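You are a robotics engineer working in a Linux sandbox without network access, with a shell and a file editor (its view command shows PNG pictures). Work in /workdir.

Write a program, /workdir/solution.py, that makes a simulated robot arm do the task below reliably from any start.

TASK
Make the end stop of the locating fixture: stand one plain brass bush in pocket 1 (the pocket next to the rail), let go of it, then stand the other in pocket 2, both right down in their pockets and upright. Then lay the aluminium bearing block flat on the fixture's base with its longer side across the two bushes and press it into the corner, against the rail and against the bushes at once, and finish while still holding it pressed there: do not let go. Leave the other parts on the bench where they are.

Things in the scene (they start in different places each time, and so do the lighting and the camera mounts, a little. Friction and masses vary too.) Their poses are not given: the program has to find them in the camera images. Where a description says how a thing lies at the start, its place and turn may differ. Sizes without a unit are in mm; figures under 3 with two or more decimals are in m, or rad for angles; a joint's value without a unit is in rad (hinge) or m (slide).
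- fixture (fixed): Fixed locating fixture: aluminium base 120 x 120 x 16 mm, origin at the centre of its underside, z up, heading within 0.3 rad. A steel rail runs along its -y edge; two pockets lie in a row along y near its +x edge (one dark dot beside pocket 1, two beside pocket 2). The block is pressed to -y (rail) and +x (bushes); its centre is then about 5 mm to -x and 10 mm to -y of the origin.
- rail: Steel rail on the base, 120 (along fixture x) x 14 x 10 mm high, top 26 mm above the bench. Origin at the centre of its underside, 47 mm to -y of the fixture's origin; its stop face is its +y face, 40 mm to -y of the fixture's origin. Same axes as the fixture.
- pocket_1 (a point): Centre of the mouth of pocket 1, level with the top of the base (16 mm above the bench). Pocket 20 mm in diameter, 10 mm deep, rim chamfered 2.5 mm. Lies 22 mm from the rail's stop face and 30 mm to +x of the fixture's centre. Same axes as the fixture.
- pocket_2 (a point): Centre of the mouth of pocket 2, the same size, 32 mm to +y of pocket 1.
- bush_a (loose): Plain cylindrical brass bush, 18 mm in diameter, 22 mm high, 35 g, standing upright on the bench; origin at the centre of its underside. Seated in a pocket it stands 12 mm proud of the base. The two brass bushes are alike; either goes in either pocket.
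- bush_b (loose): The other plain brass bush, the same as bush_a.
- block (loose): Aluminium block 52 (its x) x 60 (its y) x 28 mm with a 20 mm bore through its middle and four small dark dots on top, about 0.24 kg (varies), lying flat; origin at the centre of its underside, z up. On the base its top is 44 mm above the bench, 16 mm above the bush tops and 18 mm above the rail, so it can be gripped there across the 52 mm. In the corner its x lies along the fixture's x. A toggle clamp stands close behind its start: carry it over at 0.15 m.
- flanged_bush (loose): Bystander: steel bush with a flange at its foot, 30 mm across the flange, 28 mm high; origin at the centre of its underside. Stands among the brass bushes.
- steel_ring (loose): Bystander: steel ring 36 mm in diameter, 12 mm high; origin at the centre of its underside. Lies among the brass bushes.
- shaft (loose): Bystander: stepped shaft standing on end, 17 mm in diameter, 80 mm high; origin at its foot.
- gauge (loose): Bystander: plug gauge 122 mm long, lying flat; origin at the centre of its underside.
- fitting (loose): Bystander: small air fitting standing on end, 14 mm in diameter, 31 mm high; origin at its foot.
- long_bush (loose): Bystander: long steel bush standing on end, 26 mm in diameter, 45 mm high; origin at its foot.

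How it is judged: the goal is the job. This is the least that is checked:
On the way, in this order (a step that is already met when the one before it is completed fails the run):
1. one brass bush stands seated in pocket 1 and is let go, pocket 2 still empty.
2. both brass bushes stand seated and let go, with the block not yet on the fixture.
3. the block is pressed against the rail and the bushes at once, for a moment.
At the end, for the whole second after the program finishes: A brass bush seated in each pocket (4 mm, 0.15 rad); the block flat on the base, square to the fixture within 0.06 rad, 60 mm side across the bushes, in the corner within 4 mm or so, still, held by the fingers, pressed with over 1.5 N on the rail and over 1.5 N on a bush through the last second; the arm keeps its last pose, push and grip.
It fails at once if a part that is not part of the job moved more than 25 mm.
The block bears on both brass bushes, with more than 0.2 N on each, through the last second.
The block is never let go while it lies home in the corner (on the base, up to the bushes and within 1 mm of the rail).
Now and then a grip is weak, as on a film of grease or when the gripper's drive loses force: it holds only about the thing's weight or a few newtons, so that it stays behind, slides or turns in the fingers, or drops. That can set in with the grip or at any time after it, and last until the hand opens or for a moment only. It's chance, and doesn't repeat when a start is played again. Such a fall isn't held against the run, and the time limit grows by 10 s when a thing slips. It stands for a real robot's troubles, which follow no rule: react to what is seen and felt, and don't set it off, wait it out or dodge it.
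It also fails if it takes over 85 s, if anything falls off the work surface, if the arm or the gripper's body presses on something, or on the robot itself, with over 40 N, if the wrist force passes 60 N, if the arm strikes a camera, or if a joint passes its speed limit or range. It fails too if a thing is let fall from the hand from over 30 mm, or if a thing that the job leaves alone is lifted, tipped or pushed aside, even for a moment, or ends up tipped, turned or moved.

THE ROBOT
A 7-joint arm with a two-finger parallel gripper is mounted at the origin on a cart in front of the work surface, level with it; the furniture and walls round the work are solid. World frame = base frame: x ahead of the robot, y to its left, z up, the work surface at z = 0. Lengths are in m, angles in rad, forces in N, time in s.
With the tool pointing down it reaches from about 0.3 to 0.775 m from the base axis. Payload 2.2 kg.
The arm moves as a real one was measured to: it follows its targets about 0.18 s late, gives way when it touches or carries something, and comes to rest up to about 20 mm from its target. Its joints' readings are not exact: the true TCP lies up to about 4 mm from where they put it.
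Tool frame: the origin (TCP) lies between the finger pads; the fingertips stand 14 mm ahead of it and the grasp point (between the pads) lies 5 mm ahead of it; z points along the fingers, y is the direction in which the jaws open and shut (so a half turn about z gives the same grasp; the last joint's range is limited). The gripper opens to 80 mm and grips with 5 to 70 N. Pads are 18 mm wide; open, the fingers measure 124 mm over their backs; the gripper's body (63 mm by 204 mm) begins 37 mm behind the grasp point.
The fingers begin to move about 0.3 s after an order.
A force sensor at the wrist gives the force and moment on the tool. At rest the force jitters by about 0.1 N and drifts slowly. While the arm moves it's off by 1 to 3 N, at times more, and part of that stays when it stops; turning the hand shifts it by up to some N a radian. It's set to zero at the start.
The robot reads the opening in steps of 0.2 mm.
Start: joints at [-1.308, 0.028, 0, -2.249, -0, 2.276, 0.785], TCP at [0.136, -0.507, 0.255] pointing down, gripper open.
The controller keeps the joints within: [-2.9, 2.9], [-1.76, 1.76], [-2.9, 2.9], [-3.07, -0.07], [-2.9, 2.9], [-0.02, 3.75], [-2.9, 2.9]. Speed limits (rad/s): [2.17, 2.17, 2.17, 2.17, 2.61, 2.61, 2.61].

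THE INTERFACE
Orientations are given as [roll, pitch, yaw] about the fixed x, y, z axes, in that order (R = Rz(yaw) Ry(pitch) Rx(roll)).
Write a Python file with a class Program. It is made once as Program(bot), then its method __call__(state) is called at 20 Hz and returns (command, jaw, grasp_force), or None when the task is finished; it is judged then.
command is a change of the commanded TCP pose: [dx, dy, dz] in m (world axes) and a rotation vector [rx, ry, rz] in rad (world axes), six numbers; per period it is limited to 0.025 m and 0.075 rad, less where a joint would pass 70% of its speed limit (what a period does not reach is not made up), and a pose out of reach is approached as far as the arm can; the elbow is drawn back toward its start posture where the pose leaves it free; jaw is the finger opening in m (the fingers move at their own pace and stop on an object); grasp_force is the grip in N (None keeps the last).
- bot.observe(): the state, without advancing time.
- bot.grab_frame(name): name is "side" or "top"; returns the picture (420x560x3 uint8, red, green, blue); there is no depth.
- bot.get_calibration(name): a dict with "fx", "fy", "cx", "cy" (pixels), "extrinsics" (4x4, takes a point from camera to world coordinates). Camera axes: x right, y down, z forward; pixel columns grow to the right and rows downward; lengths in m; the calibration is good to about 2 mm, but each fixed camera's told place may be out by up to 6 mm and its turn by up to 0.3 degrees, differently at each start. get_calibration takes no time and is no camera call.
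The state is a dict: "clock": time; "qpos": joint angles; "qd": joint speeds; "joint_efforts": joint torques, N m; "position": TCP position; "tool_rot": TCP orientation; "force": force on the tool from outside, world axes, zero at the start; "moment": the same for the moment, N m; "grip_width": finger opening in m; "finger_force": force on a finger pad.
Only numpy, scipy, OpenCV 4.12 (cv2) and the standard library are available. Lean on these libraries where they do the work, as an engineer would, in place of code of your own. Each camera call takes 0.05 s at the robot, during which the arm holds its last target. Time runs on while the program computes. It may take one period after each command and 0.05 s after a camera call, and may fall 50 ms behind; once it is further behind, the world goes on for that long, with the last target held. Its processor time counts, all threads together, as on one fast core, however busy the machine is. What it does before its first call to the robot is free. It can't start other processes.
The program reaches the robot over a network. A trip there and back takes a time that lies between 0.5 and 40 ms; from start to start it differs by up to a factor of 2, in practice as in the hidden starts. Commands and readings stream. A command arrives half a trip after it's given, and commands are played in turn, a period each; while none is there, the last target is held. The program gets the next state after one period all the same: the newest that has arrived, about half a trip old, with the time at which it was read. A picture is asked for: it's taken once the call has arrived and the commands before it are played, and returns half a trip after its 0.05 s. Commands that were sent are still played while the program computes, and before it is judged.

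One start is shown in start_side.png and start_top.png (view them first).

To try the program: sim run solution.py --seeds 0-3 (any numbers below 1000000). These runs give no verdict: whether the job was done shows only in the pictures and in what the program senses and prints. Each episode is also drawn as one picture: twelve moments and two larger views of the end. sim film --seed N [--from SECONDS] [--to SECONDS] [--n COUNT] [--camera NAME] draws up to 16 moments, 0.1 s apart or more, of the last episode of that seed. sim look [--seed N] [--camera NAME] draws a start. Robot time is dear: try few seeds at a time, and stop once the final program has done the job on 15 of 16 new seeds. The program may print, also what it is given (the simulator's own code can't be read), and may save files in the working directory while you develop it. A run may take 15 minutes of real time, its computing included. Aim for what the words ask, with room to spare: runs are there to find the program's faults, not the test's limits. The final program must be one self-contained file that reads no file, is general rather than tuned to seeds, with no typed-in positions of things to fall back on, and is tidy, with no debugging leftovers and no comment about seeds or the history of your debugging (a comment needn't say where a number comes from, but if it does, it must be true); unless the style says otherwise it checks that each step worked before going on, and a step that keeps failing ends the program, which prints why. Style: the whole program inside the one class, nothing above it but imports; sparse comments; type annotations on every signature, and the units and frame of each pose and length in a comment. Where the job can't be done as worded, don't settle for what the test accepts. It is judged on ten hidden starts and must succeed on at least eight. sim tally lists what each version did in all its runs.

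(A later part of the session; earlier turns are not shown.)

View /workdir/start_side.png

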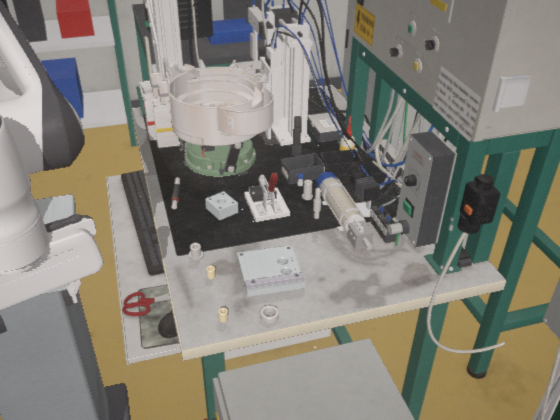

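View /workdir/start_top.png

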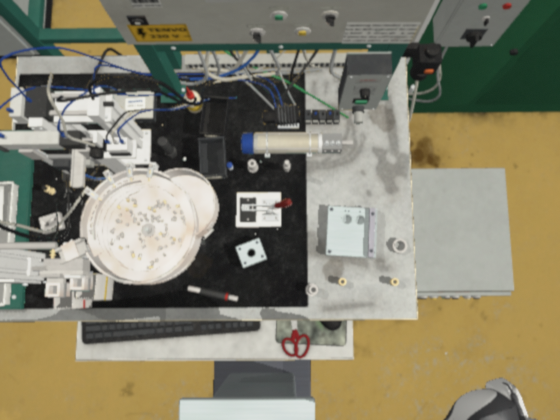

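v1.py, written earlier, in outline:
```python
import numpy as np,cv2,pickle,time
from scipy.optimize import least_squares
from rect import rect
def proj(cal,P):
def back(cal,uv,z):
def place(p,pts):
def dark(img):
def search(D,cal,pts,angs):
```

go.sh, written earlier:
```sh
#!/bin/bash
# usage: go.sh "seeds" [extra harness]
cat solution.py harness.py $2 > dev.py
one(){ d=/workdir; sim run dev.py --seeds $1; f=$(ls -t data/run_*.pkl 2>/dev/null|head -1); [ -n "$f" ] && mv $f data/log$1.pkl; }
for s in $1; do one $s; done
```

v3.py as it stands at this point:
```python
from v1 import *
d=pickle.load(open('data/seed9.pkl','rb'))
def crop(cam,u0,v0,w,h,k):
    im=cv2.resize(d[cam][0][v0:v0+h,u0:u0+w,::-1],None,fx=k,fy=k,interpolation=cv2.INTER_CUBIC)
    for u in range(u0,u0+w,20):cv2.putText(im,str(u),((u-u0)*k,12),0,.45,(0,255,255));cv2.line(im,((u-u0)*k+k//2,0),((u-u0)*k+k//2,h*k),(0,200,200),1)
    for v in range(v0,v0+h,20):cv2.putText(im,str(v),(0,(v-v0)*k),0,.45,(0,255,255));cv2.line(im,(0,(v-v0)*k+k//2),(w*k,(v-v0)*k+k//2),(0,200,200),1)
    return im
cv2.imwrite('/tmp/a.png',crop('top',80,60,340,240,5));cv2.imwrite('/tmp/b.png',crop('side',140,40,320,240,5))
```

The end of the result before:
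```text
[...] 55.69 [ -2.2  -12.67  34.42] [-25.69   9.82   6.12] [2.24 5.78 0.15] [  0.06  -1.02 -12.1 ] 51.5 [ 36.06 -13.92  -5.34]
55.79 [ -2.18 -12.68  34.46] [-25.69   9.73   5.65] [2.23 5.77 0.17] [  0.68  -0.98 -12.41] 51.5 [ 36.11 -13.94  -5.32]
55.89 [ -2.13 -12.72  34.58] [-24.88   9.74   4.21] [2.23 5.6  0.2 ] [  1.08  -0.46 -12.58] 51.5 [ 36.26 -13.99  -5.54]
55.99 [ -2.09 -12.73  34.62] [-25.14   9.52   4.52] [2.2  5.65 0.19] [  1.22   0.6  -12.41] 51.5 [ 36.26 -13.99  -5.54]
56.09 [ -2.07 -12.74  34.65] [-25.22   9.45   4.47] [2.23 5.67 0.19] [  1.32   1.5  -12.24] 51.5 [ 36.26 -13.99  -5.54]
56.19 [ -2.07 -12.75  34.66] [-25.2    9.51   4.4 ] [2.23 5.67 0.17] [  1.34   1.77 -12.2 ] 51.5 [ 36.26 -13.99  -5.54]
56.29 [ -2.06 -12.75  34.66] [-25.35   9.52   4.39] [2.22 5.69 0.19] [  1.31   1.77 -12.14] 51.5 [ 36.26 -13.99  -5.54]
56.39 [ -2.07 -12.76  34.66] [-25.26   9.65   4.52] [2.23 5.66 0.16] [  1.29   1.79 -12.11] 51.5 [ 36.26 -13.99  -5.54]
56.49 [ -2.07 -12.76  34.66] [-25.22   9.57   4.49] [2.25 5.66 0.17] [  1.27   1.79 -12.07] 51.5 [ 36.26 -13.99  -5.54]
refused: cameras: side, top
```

```bash
cd /workdir; cat > cal.py <<'E'

class Program(Program):
    CORNER_LOAD=np.array([-12.,9.,11.])
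    def _insert_bush(self,k,f):
        if k==0:
          for i in range(2):
            yield from self._move(np.r_[self._at([-.03,.01,0])[:2],self.goal[2],self.fixture[2],0]);yield from self._move(self._at([-.03,.01,.016-f[2]+.008]));yield from self._touch(-self.UP,.02,'b')
            self.say('foot below tip',(self._tip()[2]-.016)*1e3,f[2]*1e3,self.state['grip_width']);self.bot.grab_frame('side');yield from self._rise(.05)
        yield from super()._insert_bush(k,f)
    def _press_home(self,home):
        yield from super()._press_home(home)
        A=self._axes(self.fixture[2])
        def rep(n):self.say(n,(A@(self._tip()-home[:3])*1e3).round(2),(A@self._load()[:3]).round(1),round(self._twist_on_block(),3),round(self.push[5],2),((self._turn()*self._hand_turn(home).inv()).as_rotvec()*1e3).round(1))
        def hold(w,n,dm=0):
            self.tracked=np.diag([0.,0,0,1,1,0])
            for i in range(n):
                self.push[:3]-=self.DT*np.clip(2*(np.array(w)-A@self._load()[:3]),-14,14)@A;self.push[5]+=dm
                yield from self._tick()
                if dm and i%4==3:rep('sweep')
        self.bot.grab_frame('side')
        for w in ([-18,9,16],):
            yield from hold(w,35);rep(w);self.bot.grab_frame('side')
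        yield from hold(w,32,.03);yield from hold(w,64,-.03);self.bot.grab_frame('side')
E
./go.sh 13 cal.py; python3 -c "
import pickle,numpy as np,cv2
d=pickle.load(open('data/log13.pkl','rb'));from v1 import proj
u,v=proj(d['cal']['side'],np.r_[d['fixture'][:2],.025]).astype(int)
T=[cv2.resize(f[2][v-32:v+28,u-40:u+40,::-1],None,fx=7,fy=7,interpolation=cv2.INTER_CUBIC) for f in d['frames'][4:]];T+=[T[0]*0]*(-len(T)%3)
cv2.imwrite('/tmp/a.png',np.vstack([np.hstack(T[i:i+3]) for i in range(0,len(T),3)]))"
```

View /tmp/a.png

```text
seed 13: ran (81.45 s, 0.33 s of it while the program computed)
  peaks (forces smoothed over 0.04 s; joint_speed as a share of its limit): {'wrist_N': 26.27, 'joint_speed': 0.45}
  printed:
     14.1 offset [-3.1616 -3.4206 -0.433 ] guess [-3.1774 -0.0778  0.    ]
     22.2 foot below tip 15.5769 -13.0085 0.0166
     24.5 foot below tip 15.6323 -13.0085 0.0166
     25.2 in hand [  0.    0.3 -13. ]
     30.3 work_in dz0 12.5 dz1 11.9 xy err [-1.3  0.5]
     34.5 work_in dz0 12.6 dz1 12.3 xy err [-1.8  4.2]
     38.5 work_in dz0 2.8 dz1 2.4 xy err [-0.4 -3.1]
     45.8 in hand [  0.    0.1 -13. ]
     51.1 work_in dz0 12.4 dz1 2.3 xy err [-1.5 -1.7]
     66.3 landed z 33.1445 0.433
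     73.4 home err [ 0.4 -2.6  0.2] load [-12.2   9.1  11.2] twist -0.0058 rot [ 0.     -0.0002 -0.0144]
     75.2 [-18, 9, 16] [ 0.65 -2.41  0.08] [-17.3   8.7  15.9] -0.158 -0.55 [ -0.5  -0.3 -12.9]
     75.5 sweep [ 0.68 -2.41  0.09] [-18.    8.9  16.3] -0.154 -0.43 [ -0.5  -0.3 -12.9]
     75.7 sweep [ 0.72 -2.41  0.09] [-18.6   9.   16.5] -0.205 -0.31 [ -0.9  -0.2 -12. ]
     75.9 sweep [ 0.75 -2.4   0.08] [-18.9   9.4  16.9] -0.239 -0.19 [ -0.8  -0.3 -11.3]
     76.1 sweep [ 0.77 -2.39  0.09] [-19.4   9.7  17.3] -0.25 -0.07 [ -0.2  -0.5 -11. ]
     76.3 sweep [ 0.78 -2.38  0.09] [-19.5   9.9  17.4] -0.275 0.05 [ -0.3  -0.5 -10.1]
     76.5 sweep [ 0.8  -2.35  0.09] [-19.4   9.7  17.1] -0.296 0.17 [-0.8 -0.3 -8.8]
     76.7 sweep [ 0.81 -2.32  0.08] [-19.1   9.5  16.5] -0.314 0.29 [-1.2 -0.  -7.7]
     76.9 sweep [ 0.82 -2.29  0.1 ] [-18.4   9.1  15.6] -0.313 0.41 [-1.5  0.2 -6.6]
     77.1 sweep [ 0.82 -2.28  0.08] [-18.5   9.2  15.7] -0.345 0.29 [-1.3  0.6 -5.7]
     77.3 sweep [ 0.81 -2.29  0.07] [-18.4   9.4  15.8] -0.346 0.17 [-1.1  0.9 -5.7]
     77.5 sweep [ 0.8  -2.3   0.07] [-18.4   9.6  15.9] -0.338 0.05 [-1.1  0.9 -5.7]
     77.7 sweep [ 0.8  -2.3   0.07] [-18.3   9.6  16.1] -0.345 -0.07 [-1.1  0.9 -5.7]
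     77.9 sweep [ 0.8  -2.3   0.07] [-18.3   9.7  16.1] -0.344 -0.19 [-1.1  0.9 -5.7]
     78.1 sweep [ 0.8  -2.31  0.07] [-18.3   9.7  16.2] -0.347 -0.31 [-1.1  0.9 -5.7]
     78.3 sweep [ 0.79 -2.31  0.07] [-18.3   9.8  16.2] -0.342 -0.43 [-1.1  0.9 -5.7]
     78.5 sweep [ 0.8  -2.31  0.07] [-18.3   9.8  16.1] -0.336 -0.55 [-1.   0.8 -5.8]
     78.7 sweep [ 0.8  -2.3   0.07] [-18.3   9.8  16.2] -0.335 -0.67 [-0.9  0.8 -5.8]
     78.9 sweep [ 0.8  -2.3   0.07] [-18.3   9.7  16.2] -0.327 -0.79 [-0.8  0.7 -5.9]
     79.1 sweep [ 0.79 -2.3   0.06] [-18.1   9.4  16.1] -0.262 -0.91 [-0.8  0.7 -6.8]
     79.3 sweep [ 0.79 -2.31  0.07] [-17.4   8.9  15.7] -0.171 -1.03 [-0.7  0.7 -8. ]
     79.5 sweep [ 0.79 -2.32  0.07] [-16.8   8.4  15.4] -0.091 -1.15 [-0.7  0.7 -9.2]
     79.7 sweep [ 0.78 -2.35  0.07] [-16.4   8.2  15.3] -0.015 -1.27 [ -0.6   0.6 -10.5]
     79.9 sweep [ 0.81 -2.4   0.09] [-17.1   8.6  16. ] 0.046 -1.39 [ -0.6   0.4 -12.5]
     80.1 sweep [ 0.82 -2.43  0.1 ] [-17.4   8.7  16.2] 0.132 -1.51 [ -0.6   0.2 -14.3]
    Done: the block is held against the rail and both bushes.
seed 13 drawn, picture: /workdir/pics/film_31_13.png
1 run
```

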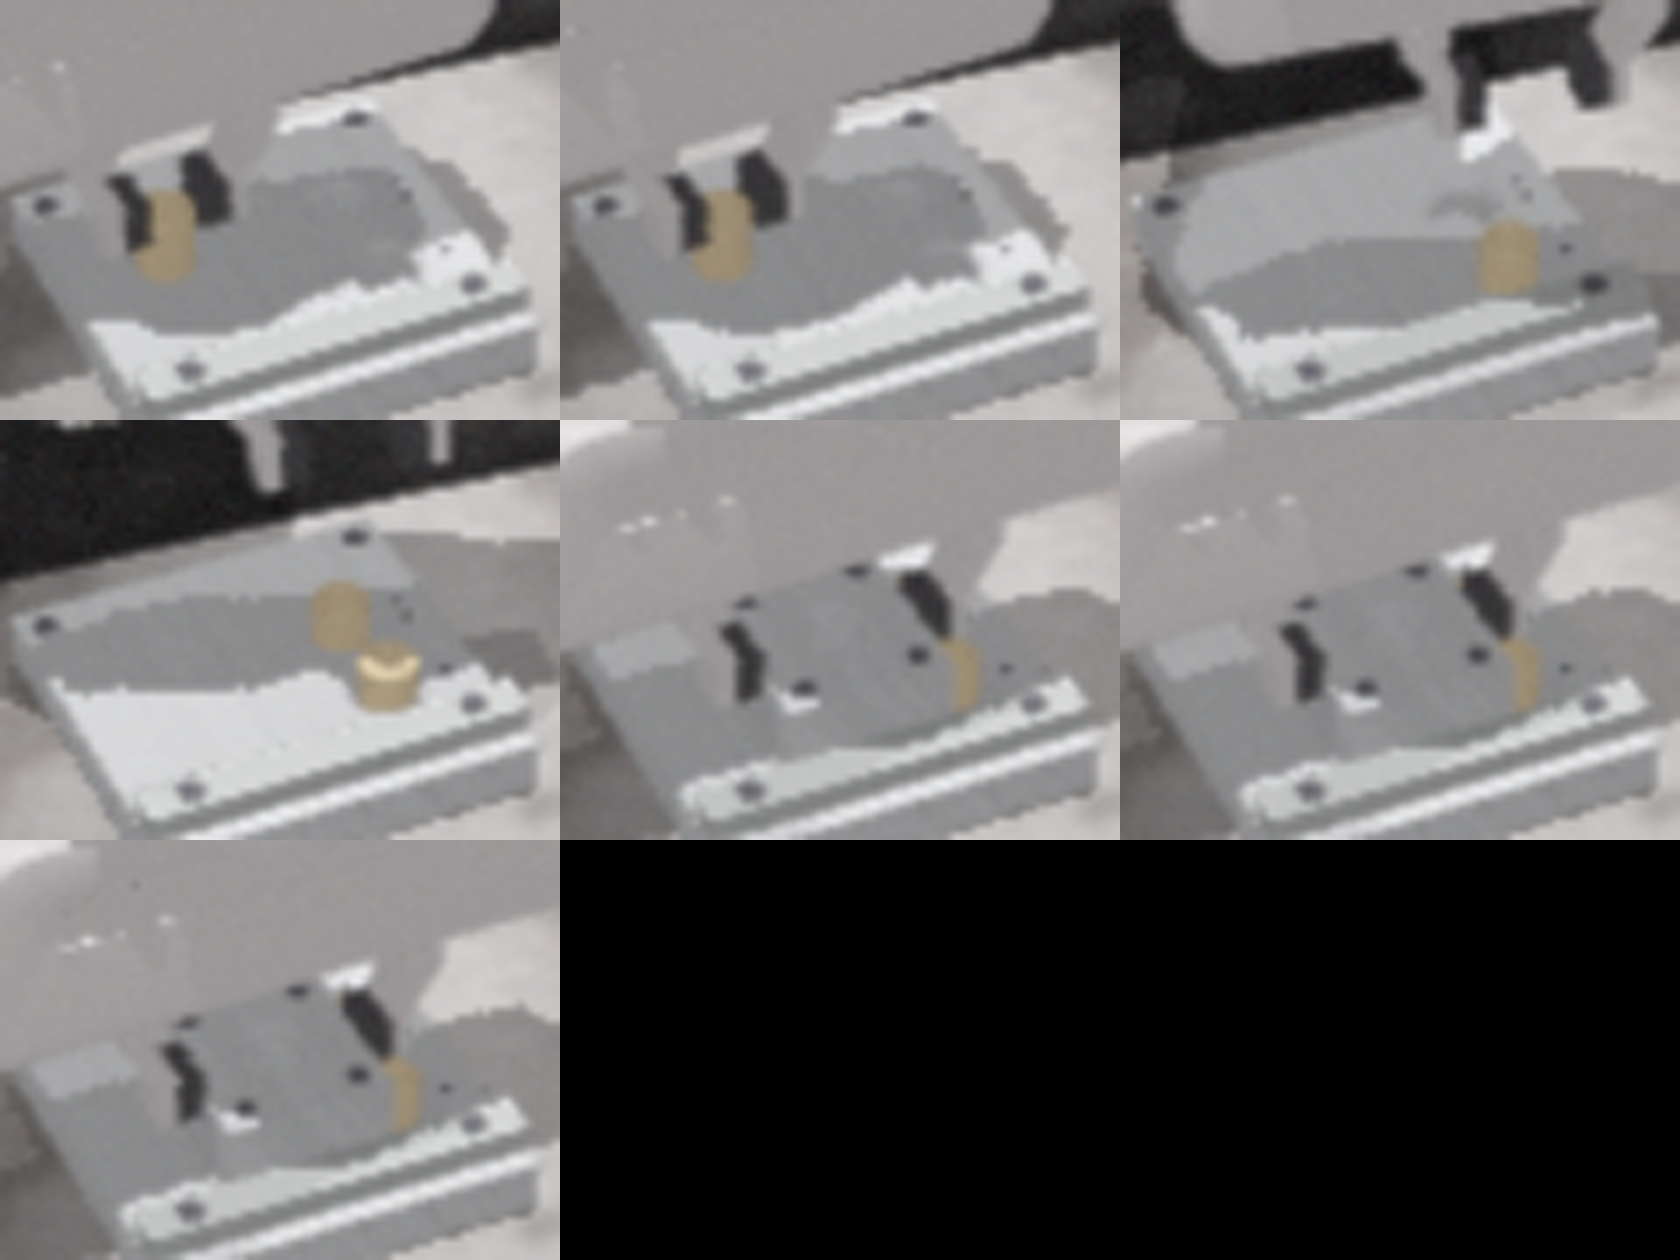

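```bash
cd /workdir; python3 -c "
import pickle,numpy as np
np.set_printoptions(precision=2,suppress=True,linewidth=200)
d=pickle.load(open('data/log13.pkl','rb'));h=d['fixture'][2];R=np.array([[np.cos(h),np.sin(h),0],[-np.sin(h),np.cos(h),0],[0,0,1]])
for l in d['log']:
  if 17.2<l['clock']<19.4:print(round(l['clock'],2),R@(l['tip']-np.r_[d['fixture'][:2],0])*1e3,R@(l['force']-l['tare'][:3]),R@l['rot']*1e3,round(l['grip_width']*1e3,1),l['finger_force'],l['stack'][-2])
"
cat > cal.py <<'E'

class Program(Program):
    def _job(self):
        self._find_fixture();self._survey();yield from self._register_arm()
        c=self.bushes[0][0];h=self.fixture[2];A=self._axes(h)
        for dy,depth,force,spot in ((0,.009,40,[-.03,.01]),(0,.009,15,[-.02,.03]),(.003,.014,40,[-.03,.01]),(-.003,.009,40,[-.02,.03])):
            self.jaw=.034;top=c[2]+.011;xy=c[:2]+dy*A[1,:2]
            yield from self._travel(np.r_[xy,top+.012,h,0]);yield from self._grasp(np.r_[xy,top-depth,h,0],.018,force)
            f=A@(c-.011*self.UP-self._tip());yield from self._rise(.05)
            yield from self._move(self._at([*spot,.05]));yield from self._move(self._at([*spot,.016-f[2]+.008]));yield from self._touch(-self.UP,.02,'b');yield from self._wait(.2)
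            t=self._tip();w=self.state['grip_width'];yield from self._release(.03);yield from self._rise(.06);yield from self._move(np.r_[.40,-.42,.1,h,0]);yield from self._wait(.2);self._survey()
            c=self.bushes[0][0];self.say(dy,depth,force,'believed',(f*1e3).round(1),'found',(A@(c-.011*self.UP-t)*1e3).round(1),w)
E
./go.sh 13 cal.py
```

```text
17.23 [-120.11   63.27   11.44] [-0.2  -0.02  0.24] [-1.24 -0.49  1.09] 32.0 0.0 _settle
17.27 [-120.     63.26   11.6 ] [-0.11  0.1   0.19] [-1.36 -0.79  1.15] 32.0 0.0 _settle
17.32 [-119.82   63.21   11.87] [-0.14  0.23  0.23] [-1.55 -1.31  1.17] 32.0 0.0 _settle
17.38 [-119.61   63.11   12.22] [-0.23  0.17  0.07] [-1.75 -2.02  1.09] 32.0 0.0 _settle
17.43 [-119.41   62.97   12.61] [-0.25 -0.    0.33] [-1.94 -2.8   0.89] 32.0 0.0 _settle
17.48 [-119.22   62.79   12.98] [-0.26  0.04  0.37] [-2.1 -3.6  0.6] 32.0 0.0 _settle
17.52 [-119.09   62.58   13.31] [-0.36 -0.02  0.47] [-2.22 -4.29  0.21] 32.0 0.0 _settle
17.57 [-119.02   62.39   13.55] [-0.26 -0.03  0.48] [-2.28 -4.81 -0.19] 32.0 0.0 _settle
17.62 [-119.01   62.23   13.69] [-0.29 -0.26  0.49] [-2.28 -5.13 -0.57] 32.0 0.0 _settle
17.68 [-119.09   62.15   13.74] [-0.34 -0.21  0.37] [-2.22 -5.2  -0.86] 32.0 0.0 _settle
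17.73 [-119.23   62.15   13.71] [-0.25 -0.31  0.34] [-2.12 -5.05 -1.  ] 32.0 0.0 _settle
17.77 [-119.42   62.25   13.63] [-0.18 -0.39  0.33] [-1.95 -4.75 -1.  ] 32.0 0.0 _settle
17.82 [-119.63   62.41   13.52] [-0.75 -0.37  0.38] [-1.71 -4.37 -0.95] 32.0 0.0 _settle
17.88 [-119.86   62.58   13.38] [-0.53 -0.13  0.34] [-1.45 -3.95 -0.88] 32.0 0.0 _settle
17.93 [-120.09   62.75   13.26] [-0.6  -0.25  0.35] [-1.19 -3.54 -0.84] 32.0 0.0 _settle
17.98 [-120.32   62.89   13.15] [-0.47 -0.18  0.69] [-0.96 -3.15 -0.8 ] 32.0 0.0 _settle
18.02 [-120.52   63.02   13.07] [-0.6  -0.1   0.42] [-0.77 -2.82 -0.77] 32.0 0.0 _grasp
18.07 [-120.71   63.13   13.  ] [-0.54 -0.19  0.61] [-0.61 -2.53 -0.77] 32.0 0.0 _grasp
18.12 [-120.86   63.22   12.96] [-0.38 -0.21  0.54] [-0.48 -2.3  -0.76] 32.0 0.0 _grasp
18.18 [-120.99   63.29   12.93] [-0.47 -0.32  0.52] [-0.38 -2.13 -0.76] 32.0 0.0 _grasp
18.23 [-121.1    63.35   12.93] [-0.57 -0.21  0.37] [-0.32 -2.   -0.76] 32.0 0.0 _grasp
18.27 [-121.18   63.39   12.93] [-0.42 -0.27  0.37] [-0.27 -1.91 -0.77] 32.0 0.0 _grasp
18.32 [-121.25   63.42   12.94] [-0.48 -0.2   0.37] [-0.23 -1.85 -0.78] 32.0 0.0 _grasp
18.38 [-121.3    63.45   12.96] [-0.4  -0.16  0.33] [-0.21 -1.81 -0.77] 30.4 0.0 _grasp
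18.43 [-121.34   63.47   12.98] [-0.41 -0.13  0.34] [-0.2  -1.78 -0.77] 26.6 0.0 _grasp
18.48 [-121.36   63.49   12.99] [-0.5  -0.18  0.35] [-0.19 -1.78 -0.78] 22.0 0.0 _grasp
18.52 [-121.38   63.49   13.01] [-0.36 -0.23  0.38] [-0.19 -1.77 -0.77] 17.3 17.460853457450867 _grasp
18.57 [-121.38   63.49   13.01] [-0.51 -0.27  0.19] [-0.19 -1.78 -0.77] 16.6 39.9991737306118 _grasp
18.62 [-121.38   63.5    13.01] [-0.4  -0.28  0.25] [-0.19 -1.77 -0.78] 16.6 39.998984187841415 _grasp
18.68 [-121.38   63.5    13.01] [-0.44 -0.21  0.28] [-0.19 -1.78 -0.92] 16.6 39.99888002872467 _grasp
18.73 [-121.38   63.5    13.01] [-0.35 -0.34  0.27] [-0.19 -1.78 -1.25] 16.6 39.99905303120613 _move
18.77 [-121.38   63.5    13.01] [-0.57 -0.3   0.26] [-0.19 -1.78 -1.59] 16.6 39.99976024031639 _move
18.82 [-121.38   63.5    13.01] [-0.53 -0.27  0.32] [-0.19 -1.78 -1.84] 16.6 39.999556839466095 _move
18.88 [-121.38   63.5    13.01] [-0.43 -0.3   0.17] [-0.19 -1.78 -1.99] 16.6 40.00024348497391 _move
18.93 [-121.37   63.5    13.03] [-0.42 -0.18 -0.19] [-0.21 -1.81 -2.06] 16.6 39.99893322587013 _move
18.98 [-121.34   63.51   13.19] [-0.55 -0.47 -0.37] [-0.3  -2.   -2.07] 16.6 39.99894395470619 _move
19.02 [-121.26   63.53   13.68] [-0.37 -0.66 -0.41] [-0.37 -2.17 -2.06] 16.6 39.99912142753601 _move
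19.07 [-121.16   63.55   14.74] [-0.34 -0.39 -0.4 ] [-0.19 -1.94 -2.05] 16.6 40.00043973326683 _move
19.12 [-120.99   63.54   16.58] [-0.24 -0.12 -0.67] [ 0.19 -1.44 -2.06] 16.6 40.000699907541275 _move
19.18 [-120.71   63.47   19.34] [-0.66  0.13 -0.72] [ 0.65 -0.88 -2.09] 16.6 39.99866545200348 _move
19.23 [-120.32   63.34   23.01] [ 0.2  -0.73 -0.07] [ 1.1  -0.43 -2.11] 16.6 40.000208616256714 _move
19.27 [-119.88   63.18   27.47] [-0.02 -0.35  0.08] [ 1.46 -0.22 -2.15] 16.6 39.99989256262779 _move
19.32 [-119.44   63.01   32.47] [-0.43 -0.22  0.5 ] [ 1.67 -0.32 -2.22] 16.6 40.00001236796379 _move
19.38 [-119.07   62.88   37.67] [0.18 0.47 0.4 ] [ 1.72 -0.71 -2.29] 16.6 39.99965250492096 _move
seed 13: ran (61.02 s, 1.16 s of it while the program computed)
  peaks (forces smoothed over 0.04 s; joint_speed as a share of its limit): {'wrist_N': 8.51, 'joint_speed': 0.34}
  printed:
     14.1 offset [-3.1616 -3.4206 -0.433 ] guess [-3.1774 -0.0778  0.    ]
     25.4 0 0.009 40 believed [ -0.1  -0.1 -12.9] found [  1.5   1.4 -10.1] 0.0173
     36.6 0 0.009 15 believed [ -0.1   0.1 -12.9] found [  0.7   0.  -13. ] 0.0173
     47.9 0.003 0.014 40 believed [-0.1 -2.9 -8. ] found [ 0.9 -3.3 -8.1] 0.017
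     59.3 -0.003 0.009 40 believed [ -0.1   3.1 -12.8] found [  0.8   3.  -13. ] 0.0168
    Done: the block is held against the rail and both bushes.
seed 13 drawn, picture: /workdir/pics/film_32_13.png
1 run
```

```bash
cd /workdir; python3 -c "
import pickle,numpy as np
np.set_printoptions(precision=2,suppress=True,linewidth=200)
d=pickle.load(open('data/log13.pkl','rb'));h=d['fixture'][2];R=np.array([[np.cos(h),np.sin(h),0],[-np.sin(h),np.cos(h),0],[0,0,1]])
for l in d['log'][::2]:
  if 15.5<l['clock']<23.2:print(round(l['clock'],2),R@(l['tip']-np.r_[d['fixture'][:2],0])*1e3,R@(l['force']-l['tare'][:3]),R@l['rot']*1e3,round(l['grip_width']*1e3,1),round(l['finger_force'],1),l['stack'][-2])
"; sim tally
```

```text
15.6 [-124.04   65.93   37.77] [-0.22 -0.04 -0.03] [2.55 4.52 6.43] 34.0 0.0 _settle
15.7 [-124.27   65.91   35.26] [0.05 0.11 0.08] [2.71 4.77 4.94] 34.0 0.0 _settle
15.8 [-123.99   65.43   34.1 ] [0.32 0.21 0.08] [2.38 4.45 3.47] 34.0 0.0 _settle
15.9 [-123.4    64.79   33.89] [0.23 0.29 0.26] [1.73 3.61 2.21] 34.0 0.0 _settle
16.0 [-122.74   64.25   34.08] [-0.15  0.47  0.12] [1.04 2.57 1.27] 34.0 0.0 _move
16.1 [-122.17   63.9    34.32] [0.13 0.12 0.27] [0.5  1.63 0.62] 34.0 0.0 _move
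16.2 [-121.78   63.69   34.15] [0.01 0.07 0.13] [0.   0.66 0.21] 34.0 0.0 _move
16.3 [-121.61   63.63   32.52] [-0.12  0.18  0.26] [-0.56 -0.58  0.03] 34.0 0.0 _move
16.4 [-121.72   63.75   28.55] [0.01 0.35 0.8 ] [-0.86 -1.6   0.01] 34.0 0.0 _move
16.5 [-122.04   63.97   22.68] [0.22 0.69 0.4 ] [-0.59 -1.69 -0.08] 34.0 0.0 _move
16.6 [-122.34   64.1    16.75] [-0.01  0.25 -0.04] [ 0.16 -0.76 -0.25] 34.0 0.0 _settle
16.7 [-122.34   64.03   12.7 ] [0.58 0.09 0.09] [ 0.97  0.5  -0.44] 34.0 0.0 _settle
16.8 [-121.98   63.77   11.1 ] [ 0.39  0.46 -0.01] [ 1.43  1.33 -0.56] 34.0 0.0 _settle
16.9 [-121.25   63.34   11.27] [0.41 0.16 0.48] [ 0.84  0.3  -0.61] 34.0 0.0 _settle
17.0 [-120.65   63.01   11.6 ] [0.33 0.11 0.39] [ 0.26 -0.76 -0.61] 34.0 0.0 _settle
17.1 [-120.6    62.98   11.63] [0.22 0.09 0.15] [ 0.21 -0.85 -0.6 ] 34.0 0.0 _settle
17.2 [-120.43   62.89   11.93] [0.07 0.26 0.41] [-0.09 -1.38 -0.61] 34.0 0.0 _settle
17.3 [-120.09   62.69   12.53] [0.08 0.45 0.08] [-0.69 -2.46 -0.62] 34.0 0.0 _settle
17.4 [-119.73   62.49   13.15] [-0.04  0.44  0.21] [-1.31 -3.58 -0.61] 34.0 0.0 _settle
17.5 [-119.5    62.36   13.56] [-0.06  0.42  0.39] [-1.72 -4.3  -0.61] 34.0 0.0 _settle
17.6 [-119.44   62.33   13.67] [-0.06  0.34  0.5 ] [-1.83 -4.49 -0.61] 34.0 0.0 _settle
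17.7 [-119.57   62.4    13.59] [0.04 0.33 0.31] [-1.7  -4.25 -0.61] 34.0 0.0 _settle
17.8 [-119.91   62.59   13.41] [ 0.03 -0.06  0.27] [-1.37 -3.66 -0.6 ] 34.0 0.0 _settle
17.9 [-120.3    62.81   13.19] [-0.29  0.34  0.47] [-0.98 -2.96 -0.6 ] 34.0 0.0 _settle
18.0 [-120.66   63.03   12.99] [-0.37  0.27  0.46] [-0.63 -2.31 -0.56] 34.0 0.0 _grasp
18.1 [-120.92   63.25   12.86] [-0.11  0.25  0.51] [-0.37 -1.83 -0.42] 34.0 0.0 _grasp
18.2 [-121.06   63.46   12.8 ] [-0.3   0.09  0.46] [-0.21 -1.54 -0.18] 34.0 0.0 _grasp
18.3 [-121.14   63.64   12.82] [-0.18  0.17  0.38] [-0.14 -1.4   0.08] 34.0 0.0 _grasp
18.4 [-121.17   63.78   12.86] [-0.36  0.37  0.39] [-0.11 -1.36  0.29] 28.6 0.0 _grasp
18.5 [-121.18   63.87   12.92] [-0.13  0.15  0.27] [-0.12 -1.36  0.45] 19.1 0.0 _grasp
18.6 [-121.2    63.9    12.93] [-0.17  0.04  0.07] [-0.16 -1.32  0.52] 16.6 40.0 _grasp
18.7 [-121.21   63.9    12.93] [-0.08  0.17  0.22] [-0.22 -1.28  0.57] 16.6 40.0 _move
18.8 [-121.19   63.89   12.96] [-0.16  0.07  0.19] [-0.31 -1.3   0.58] 16.8 25.7 _move
18.9 [-121.19   63.88   13.  ] [-0.15  0.12  0.07] [-0.4  -1.3   0.54] 16.8 25.4 _move
19.0 [-121.11   63.78   13.61] [-0.1  -0.07 -0.5 ] [-0.83 -1.94  0.46] 16.8 25.4 _move
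19.1 [-120.88   63.61   16.29] [ 0.05 -0.02 -0.63] [-0.89 -1.78  0.45] 16.8 25.4 _move
19.2 [-120.39   63.25   22.2 ] [ 0.29  0.37 -0.34] [-0.66 -0.71  0.47] 16.8 25.4 _move
19.3 [-119.7    62.74   30.93] [0.29 0.29 1.4 ] [-0.81 -0.22  0.26] 16.8 25.4 _move
19.4 [-119.25   62.35   40.39] [ 0.21  0.73 -0.08] [-1.22 -0.96 -1.01] 16.8 25.4 _move
19.5 [-119.38   62.33   47.92] [ 0.3  -0.08  0.25] [-1.88 -2.48 -2.27] 16.8 25.4 _move
19.6 [-120.09   62.67   51.84] [-0.12  0.38  0.35] [-2.45 -3.69 -2.88] 16.8 25.4 _move
19.7 [-120.68   62.99   52.  ] [-0.01  0.21 -0.37] [-1.27 -1.48 -2.92] 16.8 25.4 _move
19.8 [-120.61   62.94   51.27] [-0.56  0.26 -0.16] [ 0.49  1.77 -2.93] 16.8 25.4 _move
19.9 [-116.72   60.79   51.38] [-0.82  0.37 -0.31] [ 1.14  3.01 -2.98] 16.8 25.4 _move
20.0 [-108.08   56.02   52.35] [ 0.05  1.03 -0.26] [ 1.11  3.03 -3.09] 16.8 25.4 _move
20.1 [-95.47  49.06  53.62] [-1.15 -0.03 -0.15] [ 0.83  2.59 -3.27] 16.8 25.4 _move
20.2 [-80.57  40.84  54.52] [-0.67 -0.47  0.58] [ 0.59  2.2  -3.48] 16.8 25.4 _move
20.3 [-65.44  32.4   54.61] [-0.55  0.32 -0.09] [ 0.51  2.05 -3.85] 16.8 25.4 _move
20.4 [-52.08  24.66  53.78] [ 0.54 -0.99  0.23] [ 0.52  2.15 -4.58] 16.8 25.4 _move
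20.5 [-41.9   18.54  52.22] [ 1.07 -0.32 -0.34] [ 0.61  2.34 -5.48] 16.8 25.4 _move
20.6 [-35.5   14.56  50.37] [ 0.48 -0.3  -0.56] [ 0.73  2.45 -6.25] 16.8 25.4 _move
20.7 [-32.38  12.57  48.76] [ 0.14 -0.4  -0.26] [ 0.68  2.26 -6.71] 16.8 25.4 _move
20.8 [-31.39  11.92  47.44] [ 0.02 -0.17 -0.29] [ 0.75  2.31 -6.89] 16.8 25.4 _move
20.9 [-31.65  12.02  45.6 ] [-0.03  0.22  0.07] [ 1.92  4.38 -6.97] 16.8 25.4 _move
21.0 [-32.08  12.27  42.76] [ 0.11 -0.03 -0.28] [ 3.39  6.97 -7.  ] 16.8 25.4 _move
21.1 [-32.13  12.3   39.37] [ 0.2   0.03 -0.23] [ 3.93  7.75 -7.03] 16.8 25.4 _settle
21.2 [-31.91  12.15  36.69] [ 0.11  0.25 -0.41] [ 4.02  7.75 -7.11] 16.8 25.4 _settle
21.3 [-31.42  11.81  35.52] [-0.03  0.11  0.17] [ 3.66  7.01 -7.24] 16.8 25.4 _feel
21.4 [-30.8   11.36  35.57] [-0.26 -0.22  0.56] [ 2.92  5.63 -7.4 ] 16.8 25.4 _feel
21.5 [-30.24  10.96  35.86] [-0.06 -0.31  0.52] [ 1.97  3.87 -7.54] 16.8 25.4 _feel
21.6 [-29.93  10.72  35.33] [-0.11 -0.25  0.27] [ 1.15  2.3  -6.94] 16.8 25.4 _feel
21.7 [-29.87  10.63  33.84] [-0.16 -0.27  0.47] [ 0.68  1.32 -5.77] 16.8 25.4 _feel
21.8 [-29.92  10.6   31.81] [-0.09 -0.22  0.49] [ 0.49  0.83 -4.48] 16.8 25.4 _feel
21.9 [-29.63  10.33  30.77] [-0.45  0.01  2.97] [-0.18 -0.47 -3.34] 17.0 25.4 _feel
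22.0 [-29.25  10.07  30.72] [-0.28  0.07  3.25] [-0.78 -1.58 -2.37] 17.0 25.4 _feel
22.1 [-29.09   9.92  30.4 ] [-0.29 -0.09  3.51] [-1.14 -2.28 -1.65] 17.0 25.4 _feel
22.2 [-29.09   9.79  29.45] [ 0.11 -0.35  3.39] [-1.37 -2.76 -1.19] 17.0 25.4 _feel
22.3 [-29.08   9.68  27.92] [-0.08 -0.29  3.51] [-1.52 -3.13 -0.86] 17.0 25.4 _wait
22.4 [-29.03   9.6   26.13] [ 0.2  -0.27  3.27] [-1.52 -3.23 -0.58] 17.3 25.4 _wait
22.5 [-28.6    9.36  26.06] [-0.09 -0.07  0.61] [-1.79 -3.73 -0.45] 17.3 25.4 _release
22.6 [-27.93   8.98  26.58] [-0.23 -0.16  0.37] [-2.47 -4.96 -0.45] 17.3 25.4 _release
22.7 [-27.52   8.75  26.98] [ 0.04 -0.18  0.12] [-2.54 -5.07 -0.45] 17.3 25.4 _release
22.8 [-27.45   8.71  27.04] [-0.13 -0.08  0.1 ] [-2.53 -5.03 -0.42] 17.3 25.4 _release
22.9 [-27.37   8.67  27.27] [-0.02 -0.1   0.5 ] [-2.66 -5.26 -0.34] 22.7 0.0 _release
23.0 [-27.2    8.57  27.89] [-0.04  0.07  0.26] [-2.89 -5.67 -0.28] 28.8 0.0 _move
23.1 [-27.05   8.48  28.55] [ 0.   -0.    0.25] [-3.06 -5.92 -0.23] 30.0 0.0 _move
version 1, grab.py: 26 runs, on seeds 0-23; peak wrist force 0 N, highest fall 0 mm, largest shift of a thing to be left alone 0 mm
version 2, exp1.py: 1 runs, on seeds 0; peak wrist force 25 N, highest fall 0 mm, largest shift of a thing to be left alone 0 mm
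version 3, dev.py: 1 runs, on seeds 0; peak wrist force 8 N, highest fall 2 mm, largest shift of a thing to be left alone 0 mm
version 4, dev.py: 1 runs, on seeds 13; peak wrist force 8 N, highest fall 0 mm, largest shift of a thing to be left alone 0 mm
version 5, dev.py: 1 runs, on seeds 0; peak wrist force 28 N, highest fall 0 mm, largest shift of a thing to be left alone 0 mm
version 6, dev.py: 1 runs, on seeds 13; peak wrist force 26 N, highest fall 0 mm, largest shift of a thing to be left alone 0 mm
version 7, dev.py: 1 runs, on seeds 13; peak wrist force 8 N, highest fall 0 mm, largest shift of a thing to be left alone 0 mm
The program as it stands hasn't run.
```

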